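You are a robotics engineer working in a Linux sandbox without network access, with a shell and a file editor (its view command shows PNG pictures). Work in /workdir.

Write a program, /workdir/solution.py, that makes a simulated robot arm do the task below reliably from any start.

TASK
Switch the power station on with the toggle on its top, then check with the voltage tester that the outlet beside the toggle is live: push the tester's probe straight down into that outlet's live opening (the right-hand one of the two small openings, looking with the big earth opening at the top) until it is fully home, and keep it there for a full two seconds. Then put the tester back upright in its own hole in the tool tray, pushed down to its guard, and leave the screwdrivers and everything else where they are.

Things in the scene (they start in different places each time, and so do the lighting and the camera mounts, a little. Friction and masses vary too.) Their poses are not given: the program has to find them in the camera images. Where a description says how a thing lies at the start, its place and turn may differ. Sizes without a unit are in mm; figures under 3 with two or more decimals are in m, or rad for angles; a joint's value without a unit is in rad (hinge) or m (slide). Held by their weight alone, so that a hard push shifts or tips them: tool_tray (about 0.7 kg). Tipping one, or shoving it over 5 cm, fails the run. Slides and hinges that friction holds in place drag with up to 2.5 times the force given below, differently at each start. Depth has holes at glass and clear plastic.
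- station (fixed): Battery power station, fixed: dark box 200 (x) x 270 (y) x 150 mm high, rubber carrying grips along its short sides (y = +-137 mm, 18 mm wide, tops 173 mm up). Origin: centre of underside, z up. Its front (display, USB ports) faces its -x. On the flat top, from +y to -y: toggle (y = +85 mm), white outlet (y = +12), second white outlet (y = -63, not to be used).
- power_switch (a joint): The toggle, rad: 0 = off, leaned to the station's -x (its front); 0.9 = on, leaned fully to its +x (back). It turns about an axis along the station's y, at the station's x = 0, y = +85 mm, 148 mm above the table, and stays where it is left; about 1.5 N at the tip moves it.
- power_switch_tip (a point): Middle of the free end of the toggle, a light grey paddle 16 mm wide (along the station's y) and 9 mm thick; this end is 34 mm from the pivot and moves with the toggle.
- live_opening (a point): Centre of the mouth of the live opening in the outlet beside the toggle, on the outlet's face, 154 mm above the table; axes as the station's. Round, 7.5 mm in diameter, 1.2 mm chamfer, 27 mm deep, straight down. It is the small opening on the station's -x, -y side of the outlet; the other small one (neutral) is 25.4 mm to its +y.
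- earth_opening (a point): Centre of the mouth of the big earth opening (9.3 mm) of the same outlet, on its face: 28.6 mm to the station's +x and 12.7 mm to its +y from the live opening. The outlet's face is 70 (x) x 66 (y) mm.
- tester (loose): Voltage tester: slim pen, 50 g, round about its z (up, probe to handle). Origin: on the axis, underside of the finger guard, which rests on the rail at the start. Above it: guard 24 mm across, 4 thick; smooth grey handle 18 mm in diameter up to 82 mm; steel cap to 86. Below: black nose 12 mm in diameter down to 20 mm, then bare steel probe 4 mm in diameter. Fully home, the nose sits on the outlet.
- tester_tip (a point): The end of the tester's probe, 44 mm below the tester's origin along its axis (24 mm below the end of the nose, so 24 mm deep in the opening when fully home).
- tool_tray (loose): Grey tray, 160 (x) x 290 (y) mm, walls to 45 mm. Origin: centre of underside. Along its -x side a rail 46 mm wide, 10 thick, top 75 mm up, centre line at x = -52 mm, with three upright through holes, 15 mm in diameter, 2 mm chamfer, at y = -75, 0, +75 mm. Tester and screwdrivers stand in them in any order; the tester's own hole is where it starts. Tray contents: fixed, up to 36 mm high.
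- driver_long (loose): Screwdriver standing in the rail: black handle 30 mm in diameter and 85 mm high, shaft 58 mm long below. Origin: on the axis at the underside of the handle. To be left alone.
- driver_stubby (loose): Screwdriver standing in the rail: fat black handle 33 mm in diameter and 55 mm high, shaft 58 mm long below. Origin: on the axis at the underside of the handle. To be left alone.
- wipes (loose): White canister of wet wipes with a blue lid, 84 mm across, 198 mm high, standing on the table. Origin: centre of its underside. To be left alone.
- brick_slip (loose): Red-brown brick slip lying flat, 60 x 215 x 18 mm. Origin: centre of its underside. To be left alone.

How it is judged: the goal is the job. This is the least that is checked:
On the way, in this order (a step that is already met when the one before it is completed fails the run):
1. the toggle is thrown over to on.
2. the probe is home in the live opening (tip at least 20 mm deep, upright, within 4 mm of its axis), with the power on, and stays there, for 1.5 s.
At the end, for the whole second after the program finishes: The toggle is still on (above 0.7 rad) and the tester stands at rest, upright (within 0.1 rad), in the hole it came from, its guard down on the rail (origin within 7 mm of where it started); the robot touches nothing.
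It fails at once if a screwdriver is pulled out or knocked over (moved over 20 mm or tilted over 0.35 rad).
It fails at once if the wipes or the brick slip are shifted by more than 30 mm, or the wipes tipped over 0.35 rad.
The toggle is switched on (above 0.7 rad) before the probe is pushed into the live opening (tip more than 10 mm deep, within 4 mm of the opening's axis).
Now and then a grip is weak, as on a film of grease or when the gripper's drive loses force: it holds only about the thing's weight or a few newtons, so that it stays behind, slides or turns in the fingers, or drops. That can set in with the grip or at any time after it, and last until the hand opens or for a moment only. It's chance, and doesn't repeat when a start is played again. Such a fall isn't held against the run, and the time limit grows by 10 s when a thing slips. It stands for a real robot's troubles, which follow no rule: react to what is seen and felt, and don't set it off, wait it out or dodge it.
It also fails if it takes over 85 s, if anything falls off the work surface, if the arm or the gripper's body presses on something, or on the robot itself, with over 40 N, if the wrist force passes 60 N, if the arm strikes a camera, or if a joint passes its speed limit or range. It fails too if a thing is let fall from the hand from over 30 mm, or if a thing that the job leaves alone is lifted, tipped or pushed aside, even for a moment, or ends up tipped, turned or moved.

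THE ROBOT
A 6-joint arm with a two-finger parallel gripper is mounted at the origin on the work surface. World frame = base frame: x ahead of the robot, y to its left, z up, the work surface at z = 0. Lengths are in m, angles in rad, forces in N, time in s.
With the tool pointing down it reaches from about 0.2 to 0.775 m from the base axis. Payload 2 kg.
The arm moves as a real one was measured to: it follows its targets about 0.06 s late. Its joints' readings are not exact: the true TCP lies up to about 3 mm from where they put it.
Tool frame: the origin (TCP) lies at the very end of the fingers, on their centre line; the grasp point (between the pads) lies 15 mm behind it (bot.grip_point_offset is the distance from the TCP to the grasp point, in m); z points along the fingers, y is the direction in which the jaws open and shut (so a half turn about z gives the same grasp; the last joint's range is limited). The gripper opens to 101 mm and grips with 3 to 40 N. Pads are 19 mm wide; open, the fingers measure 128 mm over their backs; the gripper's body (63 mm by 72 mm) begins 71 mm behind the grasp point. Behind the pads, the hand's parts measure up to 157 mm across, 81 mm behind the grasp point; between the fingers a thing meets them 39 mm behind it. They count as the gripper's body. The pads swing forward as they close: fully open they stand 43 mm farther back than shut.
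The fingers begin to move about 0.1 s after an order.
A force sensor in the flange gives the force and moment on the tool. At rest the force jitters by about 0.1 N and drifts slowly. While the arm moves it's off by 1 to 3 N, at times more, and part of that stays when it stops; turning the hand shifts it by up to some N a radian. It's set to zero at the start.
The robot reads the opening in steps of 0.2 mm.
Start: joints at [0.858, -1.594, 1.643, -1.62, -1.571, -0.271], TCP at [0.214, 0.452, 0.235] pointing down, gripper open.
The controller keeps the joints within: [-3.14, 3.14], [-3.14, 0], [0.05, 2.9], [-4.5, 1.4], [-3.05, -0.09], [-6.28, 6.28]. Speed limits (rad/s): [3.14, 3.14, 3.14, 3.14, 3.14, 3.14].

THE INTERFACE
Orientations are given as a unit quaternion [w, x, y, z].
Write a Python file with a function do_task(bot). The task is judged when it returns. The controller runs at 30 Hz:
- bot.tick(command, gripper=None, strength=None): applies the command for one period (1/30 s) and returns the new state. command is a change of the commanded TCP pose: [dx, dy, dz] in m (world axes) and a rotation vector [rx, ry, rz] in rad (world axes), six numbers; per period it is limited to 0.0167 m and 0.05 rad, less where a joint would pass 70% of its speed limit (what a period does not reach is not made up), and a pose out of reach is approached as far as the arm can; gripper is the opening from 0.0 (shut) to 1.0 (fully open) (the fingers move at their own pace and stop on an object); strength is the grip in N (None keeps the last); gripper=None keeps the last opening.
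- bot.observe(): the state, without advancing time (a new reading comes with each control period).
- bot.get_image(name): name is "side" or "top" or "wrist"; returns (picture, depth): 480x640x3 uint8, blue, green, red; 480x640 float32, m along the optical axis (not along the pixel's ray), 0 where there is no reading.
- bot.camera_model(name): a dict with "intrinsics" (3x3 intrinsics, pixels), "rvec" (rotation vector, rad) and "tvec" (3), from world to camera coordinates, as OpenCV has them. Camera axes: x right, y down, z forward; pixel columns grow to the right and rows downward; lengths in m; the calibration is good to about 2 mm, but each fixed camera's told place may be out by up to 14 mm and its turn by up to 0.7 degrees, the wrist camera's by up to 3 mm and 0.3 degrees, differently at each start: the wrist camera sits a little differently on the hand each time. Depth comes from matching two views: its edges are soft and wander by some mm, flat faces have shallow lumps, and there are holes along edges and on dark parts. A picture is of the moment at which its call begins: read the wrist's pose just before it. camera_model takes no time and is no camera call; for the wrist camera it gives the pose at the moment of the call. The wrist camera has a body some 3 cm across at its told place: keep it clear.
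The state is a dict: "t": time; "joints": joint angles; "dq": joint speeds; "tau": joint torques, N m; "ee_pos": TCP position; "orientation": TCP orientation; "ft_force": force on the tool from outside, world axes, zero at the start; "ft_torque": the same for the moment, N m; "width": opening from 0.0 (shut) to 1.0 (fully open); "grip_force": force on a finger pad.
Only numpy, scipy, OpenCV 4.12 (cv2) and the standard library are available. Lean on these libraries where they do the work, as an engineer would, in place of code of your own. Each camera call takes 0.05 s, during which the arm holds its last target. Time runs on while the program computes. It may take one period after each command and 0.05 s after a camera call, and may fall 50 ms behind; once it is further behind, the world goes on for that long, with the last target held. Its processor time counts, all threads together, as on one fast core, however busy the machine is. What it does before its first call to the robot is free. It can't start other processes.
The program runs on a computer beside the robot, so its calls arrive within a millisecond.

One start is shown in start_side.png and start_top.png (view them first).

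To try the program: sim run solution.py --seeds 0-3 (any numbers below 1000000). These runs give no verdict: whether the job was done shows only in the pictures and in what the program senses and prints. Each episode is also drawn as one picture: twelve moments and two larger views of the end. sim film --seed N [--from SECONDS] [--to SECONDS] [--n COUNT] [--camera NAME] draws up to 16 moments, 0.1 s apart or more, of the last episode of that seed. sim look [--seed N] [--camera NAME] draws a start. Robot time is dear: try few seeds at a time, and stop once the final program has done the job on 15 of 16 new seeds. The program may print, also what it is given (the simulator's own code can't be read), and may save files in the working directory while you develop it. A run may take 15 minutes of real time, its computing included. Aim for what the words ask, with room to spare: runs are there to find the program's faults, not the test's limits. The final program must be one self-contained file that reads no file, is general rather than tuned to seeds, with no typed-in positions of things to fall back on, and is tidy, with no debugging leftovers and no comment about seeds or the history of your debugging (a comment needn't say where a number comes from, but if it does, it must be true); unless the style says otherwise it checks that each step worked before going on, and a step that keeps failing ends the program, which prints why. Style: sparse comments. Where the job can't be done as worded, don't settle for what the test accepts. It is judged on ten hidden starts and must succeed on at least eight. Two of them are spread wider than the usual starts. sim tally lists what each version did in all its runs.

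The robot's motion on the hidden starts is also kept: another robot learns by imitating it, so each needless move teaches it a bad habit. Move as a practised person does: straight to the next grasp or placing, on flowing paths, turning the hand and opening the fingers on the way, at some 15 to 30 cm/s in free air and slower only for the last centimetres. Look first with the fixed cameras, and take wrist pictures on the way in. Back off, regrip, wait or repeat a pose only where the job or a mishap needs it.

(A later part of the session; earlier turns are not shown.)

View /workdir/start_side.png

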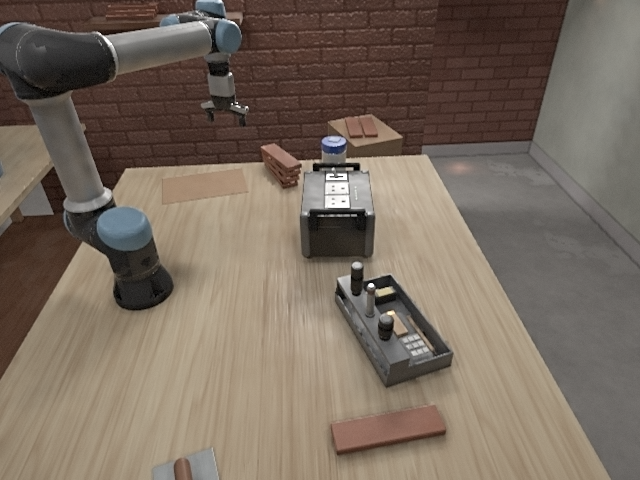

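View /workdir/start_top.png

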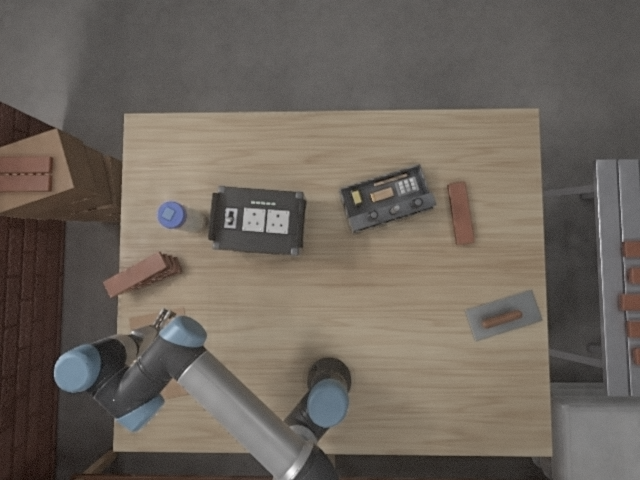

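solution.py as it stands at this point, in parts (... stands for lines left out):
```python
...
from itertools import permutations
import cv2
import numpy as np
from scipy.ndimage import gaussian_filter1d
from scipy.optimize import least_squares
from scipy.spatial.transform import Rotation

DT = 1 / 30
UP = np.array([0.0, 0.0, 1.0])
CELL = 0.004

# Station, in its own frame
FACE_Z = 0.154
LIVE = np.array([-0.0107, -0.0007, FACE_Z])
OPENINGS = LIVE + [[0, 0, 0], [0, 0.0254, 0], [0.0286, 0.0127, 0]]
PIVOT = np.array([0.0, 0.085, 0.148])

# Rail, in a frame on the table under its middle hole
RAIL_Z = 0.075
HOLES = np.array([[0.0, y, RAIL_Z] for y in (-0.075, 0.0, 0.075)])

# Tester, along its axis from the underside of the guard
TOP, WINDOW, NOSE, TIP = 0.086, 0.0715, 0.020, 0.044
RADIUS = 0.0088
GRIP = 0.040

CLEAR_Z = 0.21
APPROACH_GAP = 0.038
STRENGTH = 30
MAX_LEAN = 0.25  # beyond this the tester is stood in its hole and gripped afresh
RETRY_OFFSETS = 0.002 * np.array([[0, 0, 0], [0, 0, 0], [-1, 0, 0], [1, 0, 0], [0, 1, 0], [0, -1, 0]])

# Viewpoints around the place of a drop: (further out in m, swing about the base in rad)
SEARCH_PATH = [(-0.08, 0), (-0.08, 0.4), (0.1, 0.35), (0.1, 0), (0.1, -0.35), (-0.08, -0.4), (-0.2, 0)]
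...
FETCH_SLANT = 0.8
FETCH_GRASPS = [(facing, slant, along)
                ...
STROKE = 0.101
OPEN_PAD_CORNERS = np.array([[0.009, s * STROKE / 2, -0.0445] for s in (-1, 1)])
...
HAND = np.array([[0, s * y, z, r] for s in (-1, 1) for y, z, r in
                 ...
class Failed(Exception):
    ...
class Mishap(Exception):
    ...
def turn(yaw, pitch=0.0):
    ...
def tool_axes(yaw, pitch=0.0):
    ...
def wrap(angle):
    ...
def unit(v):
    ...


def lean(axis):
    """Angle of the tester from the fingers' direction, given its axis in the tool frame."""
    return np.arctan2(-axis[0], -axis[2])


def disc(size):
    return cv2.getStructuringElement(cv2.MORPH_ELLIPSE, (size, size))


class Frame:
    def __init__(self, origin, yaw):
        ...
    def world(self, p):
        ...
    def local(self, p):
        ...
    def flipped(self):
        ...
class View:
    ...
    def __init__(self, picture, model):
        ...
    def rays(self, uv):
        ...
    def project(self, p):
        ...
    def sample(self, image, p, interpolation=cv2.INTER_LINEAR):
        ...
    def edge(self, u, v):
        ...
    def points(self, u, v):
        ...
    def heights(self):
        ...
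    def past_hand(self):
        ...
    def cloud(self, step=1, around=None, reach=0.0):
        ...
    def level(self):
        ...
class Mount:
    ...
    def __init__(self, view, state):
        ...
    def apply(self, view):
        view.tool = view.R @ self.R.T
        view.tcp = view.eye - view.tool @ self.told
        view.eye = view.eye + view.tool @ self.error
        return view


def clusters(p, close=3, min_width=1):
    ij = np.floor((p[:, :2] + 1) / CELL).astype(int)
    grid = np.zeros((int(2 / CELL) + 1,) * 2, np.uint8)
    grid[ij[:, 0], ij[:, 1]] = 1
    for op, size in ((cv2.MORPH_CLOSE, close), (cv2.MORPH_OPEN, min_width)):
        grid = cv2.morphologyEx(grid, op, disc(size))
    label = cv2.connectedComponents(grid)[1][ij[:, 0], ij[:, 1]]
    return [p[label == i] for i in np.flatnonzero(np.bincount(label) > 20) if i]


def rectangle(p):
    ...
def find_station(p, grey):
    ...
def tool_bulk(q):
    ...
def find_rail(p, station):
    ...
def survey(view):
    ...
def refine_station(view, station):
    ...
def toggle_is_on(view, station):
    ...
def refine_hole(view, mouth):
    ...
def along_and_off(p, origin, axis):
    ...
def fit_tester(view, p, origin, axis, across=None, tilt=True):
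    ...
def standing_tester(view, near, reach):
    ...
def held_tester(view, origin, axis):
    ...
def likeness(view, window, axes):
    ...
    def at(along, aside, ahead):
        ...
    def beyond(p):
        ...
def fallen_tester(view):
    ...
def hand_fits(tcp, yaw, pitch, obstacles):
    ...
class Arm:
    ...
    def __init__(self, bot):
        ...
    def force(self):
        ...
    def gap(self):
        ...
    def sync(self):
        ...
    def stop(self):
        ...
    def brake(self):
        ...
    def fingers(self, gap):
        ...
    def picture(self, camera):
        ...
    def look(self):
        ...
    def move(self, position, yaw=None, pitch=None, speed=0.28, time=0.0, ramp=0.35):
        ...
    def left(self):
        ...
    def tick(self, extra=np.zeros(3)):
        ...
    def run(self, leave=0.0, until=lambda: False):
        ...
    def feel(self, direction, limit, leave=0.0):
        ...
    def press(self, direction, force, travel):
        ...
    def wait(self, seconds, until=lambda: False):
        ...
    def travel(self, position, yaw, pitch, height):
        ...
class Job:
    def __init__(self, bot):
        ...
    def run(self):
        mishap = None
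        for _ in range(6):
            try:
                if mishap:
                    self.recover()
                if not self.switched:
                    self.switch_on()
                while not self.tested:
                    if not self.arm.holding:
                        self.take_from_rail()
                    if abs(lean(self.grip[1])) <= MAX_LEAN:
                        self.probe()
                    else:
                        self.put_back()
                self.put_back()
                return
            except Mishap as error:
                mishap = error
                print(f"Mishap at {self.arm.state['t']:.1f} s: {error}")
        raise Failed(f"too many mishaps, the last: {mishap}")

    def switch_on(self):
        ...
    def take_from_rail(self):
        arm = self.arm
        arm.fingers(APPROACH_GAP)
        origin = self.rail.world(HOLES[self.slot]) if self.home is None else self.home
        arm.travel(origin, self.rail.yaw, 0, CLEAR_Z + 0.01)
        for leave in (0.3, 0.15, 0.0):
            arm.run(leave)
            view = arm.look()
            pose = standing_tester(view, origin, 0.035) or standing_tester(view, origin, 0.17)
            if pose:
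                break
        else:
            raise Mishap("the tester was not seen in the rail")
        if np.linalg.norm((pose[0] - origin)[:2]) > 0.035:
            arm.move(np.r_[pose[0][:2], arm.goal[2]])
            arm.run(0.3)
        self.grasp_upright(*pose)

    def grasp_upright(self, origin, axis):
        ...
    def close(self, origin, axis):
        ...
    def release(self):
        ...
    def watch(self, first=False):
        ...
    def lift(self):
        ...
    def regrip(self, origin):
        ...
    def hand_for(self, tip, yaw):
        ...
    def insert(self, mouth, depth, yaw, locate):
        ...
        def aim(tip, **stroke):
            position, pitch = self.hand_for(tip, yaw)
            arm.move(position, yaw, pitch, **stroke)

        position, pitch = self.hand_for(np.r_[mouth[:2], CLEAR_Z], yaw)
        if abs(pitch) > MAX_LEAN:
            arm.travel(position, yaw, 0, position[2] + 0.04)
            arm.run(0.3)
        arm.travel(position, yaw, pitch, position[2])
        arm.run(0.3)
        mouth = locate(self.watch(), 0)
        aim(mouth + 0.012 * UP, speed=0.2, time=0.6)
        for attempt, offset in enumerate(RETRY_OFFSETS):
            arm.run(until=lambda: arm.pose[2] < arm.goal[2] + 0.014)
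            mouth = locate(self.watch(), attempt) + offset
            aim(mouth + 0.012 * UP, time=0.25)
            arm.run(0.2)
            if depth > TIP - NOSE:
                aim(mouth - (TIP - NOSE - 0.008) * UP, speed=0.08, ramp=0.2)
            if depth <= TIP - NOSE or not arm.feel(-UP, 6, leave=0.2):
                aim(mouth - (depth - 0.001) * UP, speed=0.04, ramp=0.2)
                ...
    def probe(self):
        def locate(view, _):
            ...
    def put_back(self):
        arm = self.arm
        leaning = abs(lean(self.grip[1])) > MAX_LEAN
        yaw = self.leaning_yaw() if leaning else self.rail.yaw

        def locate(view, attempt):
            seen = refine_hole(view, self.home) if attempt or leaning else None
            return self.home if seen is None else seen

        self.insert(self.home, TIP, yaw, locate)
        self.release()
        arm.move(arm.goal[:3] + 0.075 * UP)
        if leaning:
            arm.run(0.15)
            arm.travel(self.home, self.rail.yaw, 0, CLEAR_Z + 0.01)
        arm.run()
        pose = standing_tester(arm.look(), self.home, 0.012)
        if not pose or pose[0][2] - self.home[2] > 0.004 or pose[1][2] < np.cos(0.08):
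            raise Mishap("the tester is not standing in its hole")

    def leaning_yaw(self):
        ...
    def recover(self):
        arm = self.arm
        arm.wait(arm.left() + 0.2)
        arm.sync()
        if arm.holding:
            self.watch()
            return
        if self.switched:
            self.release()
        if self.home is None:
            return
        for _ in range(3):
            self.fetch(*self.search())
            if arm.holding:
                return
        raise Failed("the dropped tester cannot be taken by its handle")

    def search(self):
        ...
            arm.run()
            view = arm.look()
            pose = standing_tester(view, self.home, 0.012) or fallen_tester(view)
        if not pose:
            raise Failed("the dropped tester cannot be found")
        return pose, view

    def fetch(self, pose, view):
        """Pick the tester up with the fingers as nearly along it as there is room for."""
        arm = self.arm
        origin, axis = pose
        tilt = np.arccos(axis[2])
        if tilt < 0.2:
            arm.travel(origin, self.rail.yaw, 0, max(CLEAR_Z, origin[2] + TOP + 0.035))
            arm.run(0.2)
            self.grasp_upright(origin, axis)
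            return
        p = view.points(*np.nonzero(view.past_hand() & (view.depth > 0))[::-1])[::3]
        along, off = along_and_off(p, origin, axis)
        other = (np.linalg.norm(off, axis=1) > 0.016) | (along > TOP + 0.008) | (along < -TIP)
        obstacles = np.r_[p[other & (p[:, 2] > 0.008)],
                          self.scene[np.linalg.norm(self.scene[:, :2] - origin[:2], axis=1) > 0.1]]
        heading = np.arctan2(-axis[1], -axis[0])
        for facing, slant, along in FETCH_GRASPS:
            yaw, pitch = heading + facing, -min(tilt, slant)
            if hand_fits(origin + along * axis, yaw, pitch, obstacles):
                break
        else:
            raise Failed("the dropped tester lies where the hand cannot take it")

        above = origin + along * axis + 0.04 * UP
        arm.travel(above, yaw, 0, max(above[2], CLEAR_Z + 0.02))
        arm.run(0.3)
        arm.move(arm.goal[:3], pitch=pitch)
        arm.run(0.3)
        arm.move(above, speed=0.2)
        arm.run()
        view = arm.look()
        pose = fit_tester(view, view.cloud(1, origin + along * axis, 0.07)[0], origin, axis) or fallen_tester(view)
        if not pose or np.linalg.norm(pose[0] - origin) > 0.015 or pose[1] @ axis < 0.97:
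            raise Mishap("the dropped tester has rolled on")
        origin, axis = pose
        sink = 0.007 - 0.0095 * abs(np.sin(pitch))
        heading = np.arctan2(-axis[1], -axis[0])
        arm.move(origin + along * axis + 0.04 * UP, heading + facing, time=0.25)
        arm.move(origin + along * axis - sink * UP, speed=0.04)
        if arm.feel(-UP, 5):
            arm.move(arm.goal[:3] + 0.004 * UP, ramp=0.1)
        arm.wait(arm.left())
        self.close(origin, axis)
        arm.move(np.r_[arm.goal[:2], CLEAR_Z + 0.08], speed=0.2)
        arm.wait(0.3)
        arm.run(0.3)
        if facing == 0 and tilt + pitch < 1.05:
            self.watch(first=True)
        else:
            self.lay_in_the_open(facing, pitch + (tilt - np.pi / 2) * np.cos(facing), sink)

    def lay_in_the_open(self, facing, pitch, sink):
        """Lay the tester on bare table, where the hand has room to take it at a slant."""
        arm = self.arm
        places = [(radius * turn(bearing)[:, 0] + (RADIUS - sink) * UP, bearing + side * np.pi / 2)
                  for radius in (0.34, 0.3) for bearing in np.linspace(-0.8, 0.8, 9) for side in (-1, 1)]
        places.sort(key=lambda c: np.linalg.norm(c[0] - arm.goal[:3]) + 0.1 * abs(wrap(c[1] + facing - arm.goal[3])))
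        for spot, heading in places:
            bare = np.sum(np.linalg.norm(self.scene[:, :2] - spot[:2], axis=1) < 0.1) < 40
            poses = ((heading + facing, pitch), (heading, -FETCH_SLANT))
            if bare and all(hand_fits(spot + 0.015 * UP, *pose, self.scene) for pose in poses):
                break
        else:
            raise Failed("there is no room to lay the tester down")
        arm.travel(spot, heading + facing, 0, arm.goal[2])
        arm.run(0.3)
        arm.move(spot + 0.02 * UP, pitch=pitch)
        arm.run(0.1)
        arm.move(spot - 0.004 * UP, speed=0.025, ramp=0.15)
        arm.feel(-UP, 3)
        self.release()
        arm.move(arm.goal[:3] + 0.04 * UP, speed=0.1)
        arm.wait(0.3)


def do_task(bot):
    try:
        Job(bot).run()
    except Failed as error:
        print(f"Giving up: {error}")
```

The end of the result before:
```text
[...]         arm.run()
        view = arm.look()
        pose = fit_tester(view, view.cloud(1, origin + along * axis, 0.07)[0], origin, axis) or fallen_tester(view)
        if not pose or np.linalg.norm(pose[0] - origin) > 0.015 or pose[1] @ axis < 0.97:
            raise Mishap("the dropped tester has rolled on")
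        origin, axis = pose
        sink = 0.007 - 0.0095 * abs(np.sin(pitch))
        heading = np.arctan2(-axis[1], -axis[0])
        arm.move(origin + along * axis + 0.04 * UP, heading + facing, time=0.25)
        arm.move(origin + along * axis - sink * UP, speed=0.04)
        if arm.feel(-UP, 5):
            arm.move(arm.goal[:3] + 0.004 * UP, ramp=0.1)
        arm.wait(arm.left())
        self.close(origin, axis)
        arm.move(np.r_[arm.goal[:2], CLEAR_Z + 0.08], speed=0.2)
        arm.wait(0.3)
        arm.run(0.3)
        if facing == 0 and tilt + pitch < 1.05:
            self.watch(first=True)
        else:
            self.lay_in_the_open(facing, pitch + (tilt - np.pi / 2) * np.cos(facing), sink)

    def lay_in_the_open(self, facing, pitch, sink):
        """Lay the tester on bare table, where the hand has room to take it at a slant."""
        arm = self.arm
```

```bash
cd /workdir; python3 - <<'E'
s=open('solution.py').read()
def rep(a,b):
    global s
    assert s.count(a)==1,(s.count(a),a); s=s.replace(a,b)
rep('''        arm.wait(0.3)
        arm.run(0.3)
        if facing == 0''','''        arm.wait(0.3)
        arm.run(0.4)
        arm.move(arm.goal[:3], pitch=0)
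        arm.run(0.3)
        if facing == 0''')
rep('''        arm.move(spot + 0.02 * UP, pitch=pitch)
        arm.run(0.1)
        arm.move(spot - 0.004 * UP, speed=0.025, ramp=0.15)''','''        arm.move(spot + 0.01 * UP, pitch=pitch, speed=0.2)
        arm.run(0.1)
        arm.move(spot - 0.002 * UP, speed=0.01, ramp=0.15)''')
rep('''            if depth > TIP - NOSE:
                aim(mouth - (TIP - NOSE - 0.008) * UP, speed=0.08, ramp=0.2)
            if depth <= TIP - NOSE or not arm.feel(-UP, 6, leave=0.2):
''','''            blocked = False
            if depth > TIP - NOSE:  # a hole wide enough for the nose lets the probe pass freely
                aim(mouth - (TIP - NOSE - 0.008) * UP, speed=0.08, ramp=0.2)
                blocked = arm.feel(-UP, 6, leave=0.2)
            if not blocked:
''')
rep('''            pose = standing_tester(view, origin, 0.035) or standing_tester(view, origin, 0.17)
            if pose:
                break
        else:
''','''            seen = (standing_tester(view, hole, 0.035) for hole in (origin, *self.rail.world(HOLES)))
            pose = next(filter(None, seen), None)
            if pose:
                break
        else:
            self.slot = 1  # all three holes are in view from above the middle one
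''')
rep('''        pose = standing_tester(arm.look(), self.home, 0.012)
        if not pose or pose[0][2] - self.home[2] > 0.004 or pose[1][2] < np.cos(0.08):
            raise Mishap("the tester is not standing in its hole")
''','''        if not self.is_home(standing_tester(arm.look(), self.home, 0.012)):
            raise Mishap("the tester is not standing in its hole")

    def is_home(self, pose):
        if not pose:
            return False
        off = pose[0] - self.home
        return np.linalg.norm(off) < 0.006 and off[2] < 0.003 and pose[1][2] > np.cos(0.08)
''')
rep('''            self.fetch(*self.search())
            if arm.holding:''','''            pose, view = self.search()
            if self.tested and self.is_home(pose):
                return
            self.fetch(pose, view)
            if arm.holding:''')
rep('''                self.put_back()
                return
''','''                if self.arm.holding:
                    self.put_back()
                return
''')
rep('''        Job(bot).run()
''','''        Job(bot).run()
        print("Done: power on, live opening probed, tester back in its hole")
''')
# split planning from fetching
a=s.index("        p = view.points(*np.nonzero(view.past_hand()");b=s.index("        above = origin + along")
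s=s[:a]+'''        facing, pitch, along = self.choose_grasp(origin, axis, view)
'''+s[b:]
rep("arm.travel(above, yaw, 0,","arm.travel(above, heading_of(axis) + facing, 0,")
rep('''        heading = np.arctan2(-axis[1], -axis[0])
        arm.move(origin + along * axis + 0.04 * UP, heading + facing, time=0.25)''','''        arm.move(origin + along * axis + 0.04 * UP, heading_of(axis) + facing, time=0.25)''')
rep('''    def fetch(self''','''    def choose_grasp(self, origin, axis, view):
        p = view.points(*np.nonzero(view.past_hand() & (view.depth > 0))[::-1])[::3]
        along, off = along_and_off(p, origin, axis)
        other = (np.linalg.norm(off, axis=1) > 0.016) | (along > TOP + 0.008) | (along < -TIP)
        farther = np.linalg.norm(self.scene[:, :2] - origin[:2], axis=1) > 0.1
        obstacles = np.r_[p[other & (p[:, 2] > 0.008)], self.scene[farther]]
        for facing, slant, along in FETCH_GRASPS:
            pitch = -min(np.arccos(axis[2]), slant)
            if hand_fits(origin + along * axis, heading_of(axis) + facing, pitch, obstacles):
                return facing, pitch, along
        raise Failed("the dropped tester lies where the hand cannot take it")

    def fetch(self''')
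rep('''def disc(size)''','''def heading_of(axis):
    """Compass direction in which a lying tester's probe points."""
    return np.arctan2(-axis[1], -axis[0])


def disc(size)''')
rep('''FACE_Z = 0.154
LIVE = np.array([-0.0107, -0.0007, FACE_Z])''','''LIVE = np.array([-0.0107, -0.0007, 0.154])''')
rep('''RAIL_Z = 0.075
HOLES = np.array([[0.0, y, RAIL_Z]''','''HOLES = np.array([[0.0, y, 0.075]''')
rep("CLEAR_Z = 0.21\n","CLEAR_Z = 0.21  # above everything on the table\n")
rep("def clusters(p, close=3, min_width=1)","def clusters(p, close, min_width)")
open('solution.py','w').write(s)
E
python3 -m pyflakes solution.py 2>/dev/null; awk 'length>120' solution.py; wc -l solution.py; sed -n 58,385p solution.py
echo "{'13434':[(15.1,9,24)],'18699':[(7.5,9,24)],'17352':[(7.3,9,24)],'62575':[(15.3,9,24)]}" > faults.txt
cat solution.py rec.py > dev.py; sim run dev.py --seeds 0,2,8,9
```

```text
944 solution.py


def turn(yaw, pitch=0.0):
    return Rotation.from_euler("ZY", [yaw, pitch]).as_matrix()


def tool_axes(yaw, pitch=0.0):
    return turn(yaw, pitch) * [1, -1, -1]


def wrap(angle):
    return (angle + np.pi) % (2 * np.pi) - np.pi


def unit(v):
    return v / np.linalg.norm(v)


def lean(axis):
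    """Angle of the tester from the fingers' direction, given its axis in the tool frame."""
    return np.arctan2(-axis[0], -axis[2])


def heading_of(axis):
    """Compass direction in which a lying tester's probe points."""
    return np.arctan2(-axis[1], -axis[0])


def disc(size):
    return cv2.getStructuringElement(cv2.MORPH_ELLIPSE, (size, size))


class Frame:
    def __init__(self, origin, yaw):
        self.origin = np.append(origin, 0.0)[:3]
        self.yaw = wrap(yaw)
        self.R = turn(yaw)

    def world(self, p):
        return self.origin + np.asarray(p) @ self.R.T

    def local(self, p):
        return (np.asarray(p) - self.origin) @ self.R

    def flipped(self):
        return Frame(self.origin, self.yaw + np.pi)


class View:
    """A picture with its camera's pose."""

    def __init__(self, picture, model):
        self.bgr, self.depth = picture
        self.grey = cv2.cvtColor(self.bgr, cv2.COLOR_BGR2GRAY)
        self.K = np.asarray(model["intrinsics"], float)
        self.R = cv2.Rodrigues(np.asarray(model["rvec"], float))[0].T
        self.eye = -self.R @ np.asarray(model["tvec"], float)
        self.tcp = self.tool = None

    def rays(self, uv):
        xy = (np.asarray(uv, float) - self.K[:2, 2]) / self.K[0, 0]
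        return xy @ self.R.T[:2] + self.R[:, 2]

    def project(self, p):
        c = (np.asarray(p) - self.eye) @ self.R
        return c[..., :2] / c[..., 2:] * self.K[0, 0] + self.K[:2, 2]

    def sample(self, image, p, interpolation=cv2.INTER_LINEAR):
        return cv2.remap(image, self.project(p).astype(np.float32), None, interpolation)

    def edge(self, u, v):
        """Row of the pixel grid (u, v) at which the picture darkens most."""
        u, v = (a.astype(np.float32) for a in np.broadcast_arrays(u, v))
        rows = cv2.remap(self.grey, u, v, cv2.INTER_LINEAR).mean(1)
        return np.argmin(gaussian_filter1d(rows, 3, order=1))

    def points(self, u, v):
        return self.eye + self.rays(np.c_[u, v]) * self.depth[v, u, None]

    def heights(self):
        x, y = ((np.arange(n) - c) / self.K[0, 0] for n, c in zip((640, 480), self.K[:2, 2]))
        return self.eye[2] + self.depth * (self.R[2, 0] * x + self.R[2, 1] * y[:, None] + self.R[2, 2])

    def past_hand(self):
        """Pixels that show the scene rather than the raised hand or its blurred edges."""
        hand = (self.depth > 0) & (self.heights() > CLEAR_Z + 0.02)
        return cv2.dilate(hand.astype(np.uint8), disc(15)) == 0

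    def cloud(self, step=1, around=None, reach=0.0):
        u0, v0, u1, v1 = 0, 0, 640, 480
        if around is not None:
            half = reach * self.K[0, 0] / max((around - self.eye) @ self.R[:, 2], 0.05)
            uv = self.project(around)
            u0, v0, u1, v1 = np.clip(np.r_[uv - half, uv + half], 0, 640).astype(int)
        v, u = np.nonzero(self.depth[v0:v1:step, u0:u1:step] > 0)
        u, v = u0 + u * step, v0 + v * step
        return self.points(u, v), self.grey[v, u]

    def level(self):
        """Correct a fixed camera's tilt and height from the table top."""
        p = self.cloud(6)[0]
        p = p[np.hypot(p[:, 0], p[:, 1]) < 0.9]
        A = np.c_[p[:, :2] - self.eye[:2], np.ones(len(p))]
        plane = np.zeros(3)
        for tolerance in (0.035, 0.012, 0.007):
            flat = np.abs(p[:, 2] - A @ plane) < tolerance
            plane = np.linalg.lstsq(A[flat], p[flat, 2], rcond=None)[0]
        self.R = Rotation.from_rotvec([-plane[1], plane[0], 0]).as_matrix() @ self.R
        self.eye = self.eye - plane[2] * UP
        return self


class Mount:
    """The wrist camera's place on the hand, corrected from the corners of the open pads."""

    def __init__(self, view, state):
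        tcp = np.asarray(state["ee_pos"])
        tool = Rotation.from_quat(state["orientation"], scalar_first=True).as_matrix()
        self.R = tool.T @ view.R
        self.told = (view.eye - tcp) @ tool
        corners = tcp + OPEN_PAD_CORNERS @ tool.T
        steps, below, seen = np.arange(-16, 16, 0.25), np.arange(3, 12), []
        for inward, (u, v) in zip((1, -1), view.project(corners)):
            v += steps[view.edge(u - inward * np.arange(16, 30), v + steps[:, None])]
            u -= inward * steps[view.edge(u - inward * (steps[:, None] - 0.12 * below), v + below)]
            seen.append([u, v])
        error = least_squares(lambda e: (view.project(corners - tool @ e) - seen).ravel(), np.zeros(3)).x
        self.error = error if np.linalg.norm(error) < 0.006 else np.zeros(3)

    def apply(self, view):
        view.tool = view.R @ self.R.T
        view.tcp = view.eye - view.tool @ self.told
        view.eye = view.eye + view.tool @ self.error
        return view


def clusters(p, close, min_width):
    ij = np.floor((p[:, :2] + 1) / CELL).astype(int)
    grid = np.zeros((int(2 / CELL) + 1,) * 2, np.uint8)
    grid[ij[:, 0], ij[:, 1]] = 1
    for op, size in ((cv2.MORPH_CLOSE, close), (cv2.MORPH_OPEN, min_width)):
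        grid = cv2.morphologyEx(grid, op, disc(size))
    label = cv2.connectedComponents(grid)[1][ij[:, 0], ij[:, 1]]
    return [p[label == i] for i in np.flatnonzero(np.bincount(label) > 20) if i]


def rectangle(p):
    """Frame (y along the long side), width and length of the points' outline."""
    centre, (a, b), angle = cv2.minAreaRect(p[:, :2].astype(np.float32))
    return Frame(centre, np.radians(angle) + (np.pi / 2 if a > b else 0)), min(a, b), max(a, b)


def find_station(p, grey):
    z = p[:, 2]
    tops = [rectangle(c) for c in clusters(p[(z > 0.135) & (z < 0.18)], 5, 9)]
    tops = [(abs(w - 0.2) + abs(length - 0.29), frame) for frame, w, length in tops]
    misfit, station = min(tops, key=lambda t: t[0], default=(1, None))
    if misfit > 0.08:
        raise Failed("the power station is not in view")
    q = station.local(p)
    ends = [grey[(np.abs(q[:, 0]) < 0.03) & (np.abs(q[:, 1] - y) < 0.03) & (z > 0.135)].mean()
            for y in (-0.063, 0.063)]
    return station if ends[0] > ends[1] else station.flipped()


def tool_bulk(q):
    """Points above each hole; the slim tester has the fewest."""
    high = q[(q[:, 2] > 0.105) & (q[:, 2] < 0.175)]
    return np.array([np.sum(np.linalg.norm(high[:, :2] - h[:2], axis=1) < 0.028) for h in HOLES])


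def find_rail(p, station):
    q = station.local(p)
    free = (np.abs(q[:, 0]) > 0.112) | (np.abs(q[:, 1]) > 0.158)
    for tall in clusters(p[(p[:, 2] > 0.182) & (p[:, 2] < 0.215)], 5, 9):
        free &= np.linalg.norm(p[:, :2] - rectangle(tall)[0].origin[:2], axis=1) > 0.055
    p = p[free]
    candidates = []
    for c in clusters(p[(p[:, 2] > 0.06) & (p[:, 2] < 0.18)], 7, 5):
        frame, width, length = rectangle(c)
        empty = np.sum(tool_bulk(frame.local(c)) < 4)
        candidates.append((abs(width - 0.05) + abs(length - 0.29) + 0.04 * empty, frame))
    misfit, rail = min(candidates, key=lambda t: t[0], default=(1, None))
    if misfit > 0.1:
        raise Failed("the tool tray is not in view")
    q = rail.local(p)
    beside = q[(np.abs(q[:, 1]) < 0.14) & (np.abs(np.abs(q[:, 0]) - 0.085) < 0.05), 0]
    if np.median(beside) < 0:
        rail = rail.flipped()
    return rail, int(np.argmin(tool_bulk(rail.local(p))))


def survey(view):
    p, grey = view.level().cloud()
    raised = (p[:, 2] > 0.008) & (np.hypot(p[:, 0], p[:, 1]) < 0.95)
    station = find_station(p[raised], grey[raised])
    return (p[raised & (p[:, 2] < CLEAR_Z)], station, *find_rail(p[raised], station))


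def refine_station(view, station):
    """Station frame from the outlet's three openings in a wrist picture, or None."""
    centre = OPENINGS.mean(0)
    p = station.local(view.cloud(2, station.world(centre), 0.05)[0])
    face = p[(np.abs(p - centre) < [0.028, 0.028, 0.012]).all(1), 2]
    if len(face) < 200:
        return None
    z, pixel, half = np.median(face), 0.0005, 110
    grid = np.moveaxis(np.mgrid[-half:half, -half:half], 0, -1) * pixel + centre[:2]
    flat = view.sample(view.grey, station.world(np.dstack([grid, np.full(grid.shape[:2], z)])))
    white = cv2.morphologyEx(flat, cv2.MORPH_CLOSE, disc(27))
    dark = (cv2.GaussianBlur(flat, (0, 0), 1) < 0.75 * white).astype(np.uint8)
    _, _, stats, middles = cv2.connectedComponentsWithStats(dark)
    across = stats[:, 2:4] * pixel
    holes = (across > 0.005).all(1) & (across < 0.013).all(1)
    spots = (middles[holes, ::-1] - half) * pixel + centre[:2]
    if not 3 <= len(spots) <= 14:
        return None
    triples = (spots @ [1, 1j])[list(permutations(range(len(spots)), 3))]
    model = (OPENINGS - centre)[:, :2] @ [1, 1j]
    middle = triples.mean(1)
    spin = np.angle((triples - middle[:, None]) @ model.conj())
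    misfit = np.abs(triples - middle[:, None] - np.exp(1j * spin)[:, None] * model).max(1)
    misfit[(np.abs(spin) > 0.25) | (np.abs(middle - centre[:2] @ [1, 1j]) > 0.035)] = 1
    i = np.argmin(misfit)
    if misfit[i] > 0.0012:
        return None
    yaw = station.yaw + spin[i]
    return Frame(station.world([middle[i].real, middle[i].imag, z]) - turn(yaw) @ centre, yaw)


def toggle_is_on(view, station):
    q = station.local(view.cloud(1, station.world(PIVOT + 0.03 * UP), 0.035)[0]) - PIVOT
    reach = np.hypot(q[:, 0], q[:, 2])
    end = q[(np.abs(q[:, 1]) < 0.006) & (q[:, 2] > 0.022) & (reach > 0.032) & (reach < 0.037)]
    return len(end) > 15 and np.median(np.arctan2(end[:, 0], end[:, 2])) > 0.33


def refine_hole(view, mouth):
    """Centre of the empty rail hole near `mouth`: where the camera sees past the rail's top."""
    p = view.cloud(1, mouth, 0.02)[0]
    top = p[(np.linalg.norm(p[:, :2] - mouth[:2], axis=1) < 0.018) & (np.abs(p[:, 2] - mouth[2]) < 0.006), 2]
    if len(top) < 100:
        return None
    z, pixel, half = np.median(top), 0.0005, 40
    grid = np.moveaxis(np.mgrid[-half:half, -half:half], 0, -1) * pixel + mouth[:2]
    plane = np.dstack([grid, np.full(grid.shape[:2], z)])
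    depth = view.sample(view.depth, plane, cv2.INTER_NEAREST)
    past = (depth == 0) | (depth - (plane - view.eye) @ view.R[:, 2] > 0.002)
    past = cv2.morphologyEx(past.astype(np.uint8), cv2.MORPH_OPEN, disc(7))
    _, _, stats, middles = cv2.connectedComponentsWithStats(past)
    across = stats[:, 2:4] * pixel
    holes = np.flatnonzero((across > 0.012).all(1) & (across < 0.021).all(1))
    if len(holes) != 1:
        return None
    # Seen at a slant, the hole's far wall hides part of the opening.
    far_wall = 0.0025 * unit(mouth - view.eye)[:2]
    return np.r_[(middles[holes[0], ::-1] - half) * pixel + mouth[:2] + far_wall, z]


def along_and_off(p, origin, axis):
    along = (p - origin) @ axis
    return along, p - origin - along[:, None] * axis


def fit_tester(view, p, origin, axis, across=None, tilt=True):
    """Refine the tester's origin and axis (probe to cap) on points p; None if it is not there.

    It may not move along the direction `across`, and may turn only if `tilt`.
    """
    for band in (0.004, 0.002, 0.001):
        side = unit(np.cross(axis, origin - view.eye)) if across is None else across
        front = np.cross(axis, side)
        along, off = along_and_off(p, origin, axis)
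        skin = ((along > 0.008) & (along < 0.063) & (np.abs(off @ side) < 0.0065) & (off @ front > 0)
                & (np.abs(np.linalg.norm(off, axis=1) - RADIUS) < band))
        if skin.sum() < 60 or np.std(along[skin]) < 0.008:
            return None
        radius = np.linalg.norm(off[skin], axis=1)
        free = np.c_[side, front] if across is None else front[:, None]
        normal = off[skin] @ free / radius[:, None]
        slopes = np.c_[normal, normal * along[skin, None] * tilt]
        shift, swing = np.split(np.linalg.lstsq(slopes, radius - RADIUS, rcond=None)[0], 2)
        origin, axis = origin + free @ shift, unit(axis + free @ swing)
    along, off = along_and_off(p, origin, axis)
    cap = along[(np.linalg.norm(off, axis=1) < 0.0035) & (np.abs(along - TOP) < 0.008)]
    if len(cap) > 12:
        origin = origin + (np.median(cap) - TOP) * axis
    return origin, axis


def standing_tester(view, near, reach):
    """Pose of the slim upright thing whose origin is within `reach` of `near`, or None."""
    level = (np.abs(view.heights() - near[2] - TOP) < 0.009) & (view.depth > 0)
    count, labels, stats, _ = cv2.connectedComponentsWithStats(
        cv2.morphologyEx(level.astype(np.uint8), cv2.MORPH_OPEN, disc(5)))
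    for i in range(1, count):
        u0, v0, width, height, area = stats[i]
        if not 150 < area < 4000 or min(u0, v0, 640 - u0 - width, 480 - v0 - height) < 4:
            continue
        top = view.points(*np.nonzero(labels == i)[::-1])
        frame, slim, length = rectangle(top)
        origin = frame.origin + (np.percentile(top[:, 2], 85) - TOP) * UP
        if 0.011 < slim and length < 0.024 and np.linalg.norm((origin - near)[:2]) < reach:
            p = view.cloud(1, origin + TOP / 2 * UP, 0.045)[0]
            pose = fit_tester(view, p, origin, UP)
            if pose:
                return pose[1][2] > np.cos(0.07) and fit_tester(view, p, origin, UP, tilt=False) or pose
    return None


def held_tester(view, origin, axis):
    """Pose of the tester between the pads in the tool frame, given the last known one; or None."""
    p = view.cloud(1, view.tcp, 0.055)[0]
    q = (p - view.tcp) @ view.tool
    near = (np.abs(q[:, 1]) < 0.012) & (np.linalg.norm(q, axis=1) < 0.09)
    p, ridge = p[near], q[near & (np.abs(q[:, 1]) < 0.003)]
    angles = lean(axis) + np.linspace(-0.5, 0.5, 41)
    fronts = np.c_[np.cos(angles), 0 * angles, -np.sin(angles)]
    votes = np.array([np.histogram(ridge @ f, 40, (-0.015, 0.035))[0] for f in fronts])
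    i, j = np.unravel_index(np.argmax(votes), votes.shape)
    guess = np.cross([0, 1, 0], fronts[i])
    centre = (-0.015 + (j + 0.5) * 0.00125 - RADIUS) * fronts[i]
    along, off = along_and_off(ridge, centre, guess)
    cap = along[np.linalg.norm(off, axis=1) < 0.004]
    start = np.median(cap) - TOP if len(cap) > 25 and abs(lean(guess)) < 0.5 else origin @ guess
    jaws = view.tool[:, 1]
    pose = fit_tester(view, p, view.tcp + view.tool @ (centre + start * guess), view.tool @ guess, jaws)
    if pose and abs(lean(axis)) < 0.1 and np.linalg.norm(pose[1] - view.tool @ axis) < 0.025:
seed 0: ran (18.28 s, 0.13 s of it while the program computed)
  peaks (forces smoothed over 0.04 s; joint_speed as a share of its limit): {'wrist_N': 12.21, 'joint_speed': 0.31}
  printed:
    tag 17352 [(7.3, 9, 24)]
       3.58 switch_on [ 1.  -1.6  1.3]
       6.80 watch [ 0.2 -0.  40. ] lean -0.000 gf 26 z 128.4
    Mishap at 7.8 s: the tester slipped out of the fingers
    Giving up: the dropped tester cannot be found
seed 2: ran (18.35 s)
  peaks (forces smoothed over 0.04 s; joint_speed as a share of its limit): {'wrist_N': 26.5, 'joint_speed': 0.24}
  printed:
    tag 62575 [(15.3, 9, 24)]
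       3.22 switch_on [ 1.9 -1.  -0.4]
       6.37 watch [ 0.1  0.  40. ] lean 0.000 gf 26 z 128.0
       8.12 watch [ 0.1 -0.  39.9] lean 0.000 gf 26 z 294.0
       8.53 watch [-0.1 -0.  40.1] lean 0.000 gf 26 z 260.4
       9.88 watch [-0.1 -0.  39.9] lean 0.000 gf 27 z 211.7
       9.88 insert [-0.8 -0.   5.2]
       12.40 watch [ 0.2  0.  39.9] lean 0.000 gf 26 z 226.7
       13.78 watch [-0.   0.  39.9] lean 0.000 gf 26 z 293.9
       14.60 watch [ 0.1 -0.  40.1] lean 0.000 gf 26 z 182.1
       16.18 watch [-0.   0.  47.4] lean 0.000 gf 25 z 120.3
       16.18 insert [-1.   2.1  6. ]
       17.00 put_back DONE
    Done: power on, live opening probed, tester back in its hole
seed 8: ran (53.2 s, 0.35 s of it while the program computed)
  peaks (forces smoothed over 0.04 s; joint_speed as a share of its limit): {'wrist_N': 11.66, 'joint_speed': 0.54}
  printed:
    tag 18699 [(7.5, 9, 24)]
       3.12 switch_on [0.2 0.2 0.6]
       6.50 watch [-0.6  0.  40.3] lean -0.000 gf 26 z 129.5
    Mishap at 8.1 s: the tester slipped out of the fingers
       9.58 search (array([559. , -21.8,  11.9]), array([ 3.2,  9.5, -0.3]))
       21.29 search (array([340.7, -35.6,  11.5]), array([-0.3, 10. , -0.2]))
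       29.05 watch [25.1  0.  24.4] lean 0.807 gf 26 z 290.0
       33.57 watch [25.1 -0.  24.4] lean 0.809 gf 26 z 292.4
       34.38 watch [25.1  0.  24.4] lean 0.808 gf 27 z 178.4
       35.90 watch [25.2 -0.  24.3] lean 0.812 gf 27 z 110.9
       35.90 insert [-0.5  1.2  4.5]
       38.68 put_back DONE
       40.33 watch [-0.7 -0.  40.7] lean -0.000 gf 26 z 128.4
       42.35 watch [-0.6  0.  40.6] lean -0.000 gf 26 z 294.7
       42.77 watch [-0.6  0.  40.7] lean -0.000 gf 26 z 262.6
       44.25 watch [-0.7 -0.  40.6] lean -0.000 gf 26 z 213.0
       44.25 insert [-0.9  0.1  5.2]
       46.77 watch [-0.6 -0.  40.5] lean -0.000 gf 26 z 228.0
       48.42 watch [-0.4 -0.  40.5] lean -0.000 gf 26 z 294.5
       49.23 watch [-0.6 -0.  40.7] lean -0.000 gf 26 z 184.0
       50.98 watch [-0.6  0.  40.7] lean -0.000 gf 27 z 114.6
       50.98 insert [-1.   0.7  5.1]
       51.80 put_back DONE
    Done: power on, live opening probed, tester back in its hole
seed 9: ran (44.4 s, 0.22 s of it while the program computed)
  peaks (forces smoothed over 0.04 s; joint_speed as a share of its limit): {'wrist_N': 12.11, 'joint_speed': 0.55}
  printed:
    tag 13434 [(15.1, 9, 24)]
       4.25 switch_on [-0.5 -1.8  0.5]
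       7.27 watch [ 0.4  0.  40.5] lean 0.000 gf 26 z 128.9
       9.45 watch [ 0.4  0.  40.6] lean -0.000 gf 26 z 294.5
       9.87 watch [ 0.5 -0.  40.6] lean 0.000 gf 26 z 263.8
       11.42 watch [ 0.3  0.  40.6] lean 0.000 gf 27 z 213.8
       11.42 insert [-0.8  0.4  5.5]
       13.93 watch [ 0.5  0.  40.6] lean 0.000 gf 26 z 228.8
    Mishap at 15.7 s: the tester slipped out of the fingers
       24.75 search (array([222.6, 132.5,  14.5]), array([ 2.4,  9.7, -0.4]))
       34.15 watch [25.   0.  24.5] lean 0.808 gf 26 z 290.0
       36.67 watch [25.1 -0.  24.4] lean 0.814 gf 26 z 292.4
       37.45 watch [25.1 -0.  24.4] lean 0.810 gf 26 z 179.9
       39.37 watch [25.1 -0.  24.3] lean 0.812 gf 26 z 108.2
       39.37 insert [-0.1 -0.2  2.2]
       43.05 put_back DONE
    Done: power on, live opening probed, tester back in its hole
seed 0 drawn, picture: /workdir/pics/film_45_0.png
seed 2 drawn, picture: /workdir/pics/film_45_2.png
seed 8 drawn, picture: /workdir/pics/film_45_8.png
seed 9 drawn, picture: /workdir/pics/film_45_9.png
4 run
```

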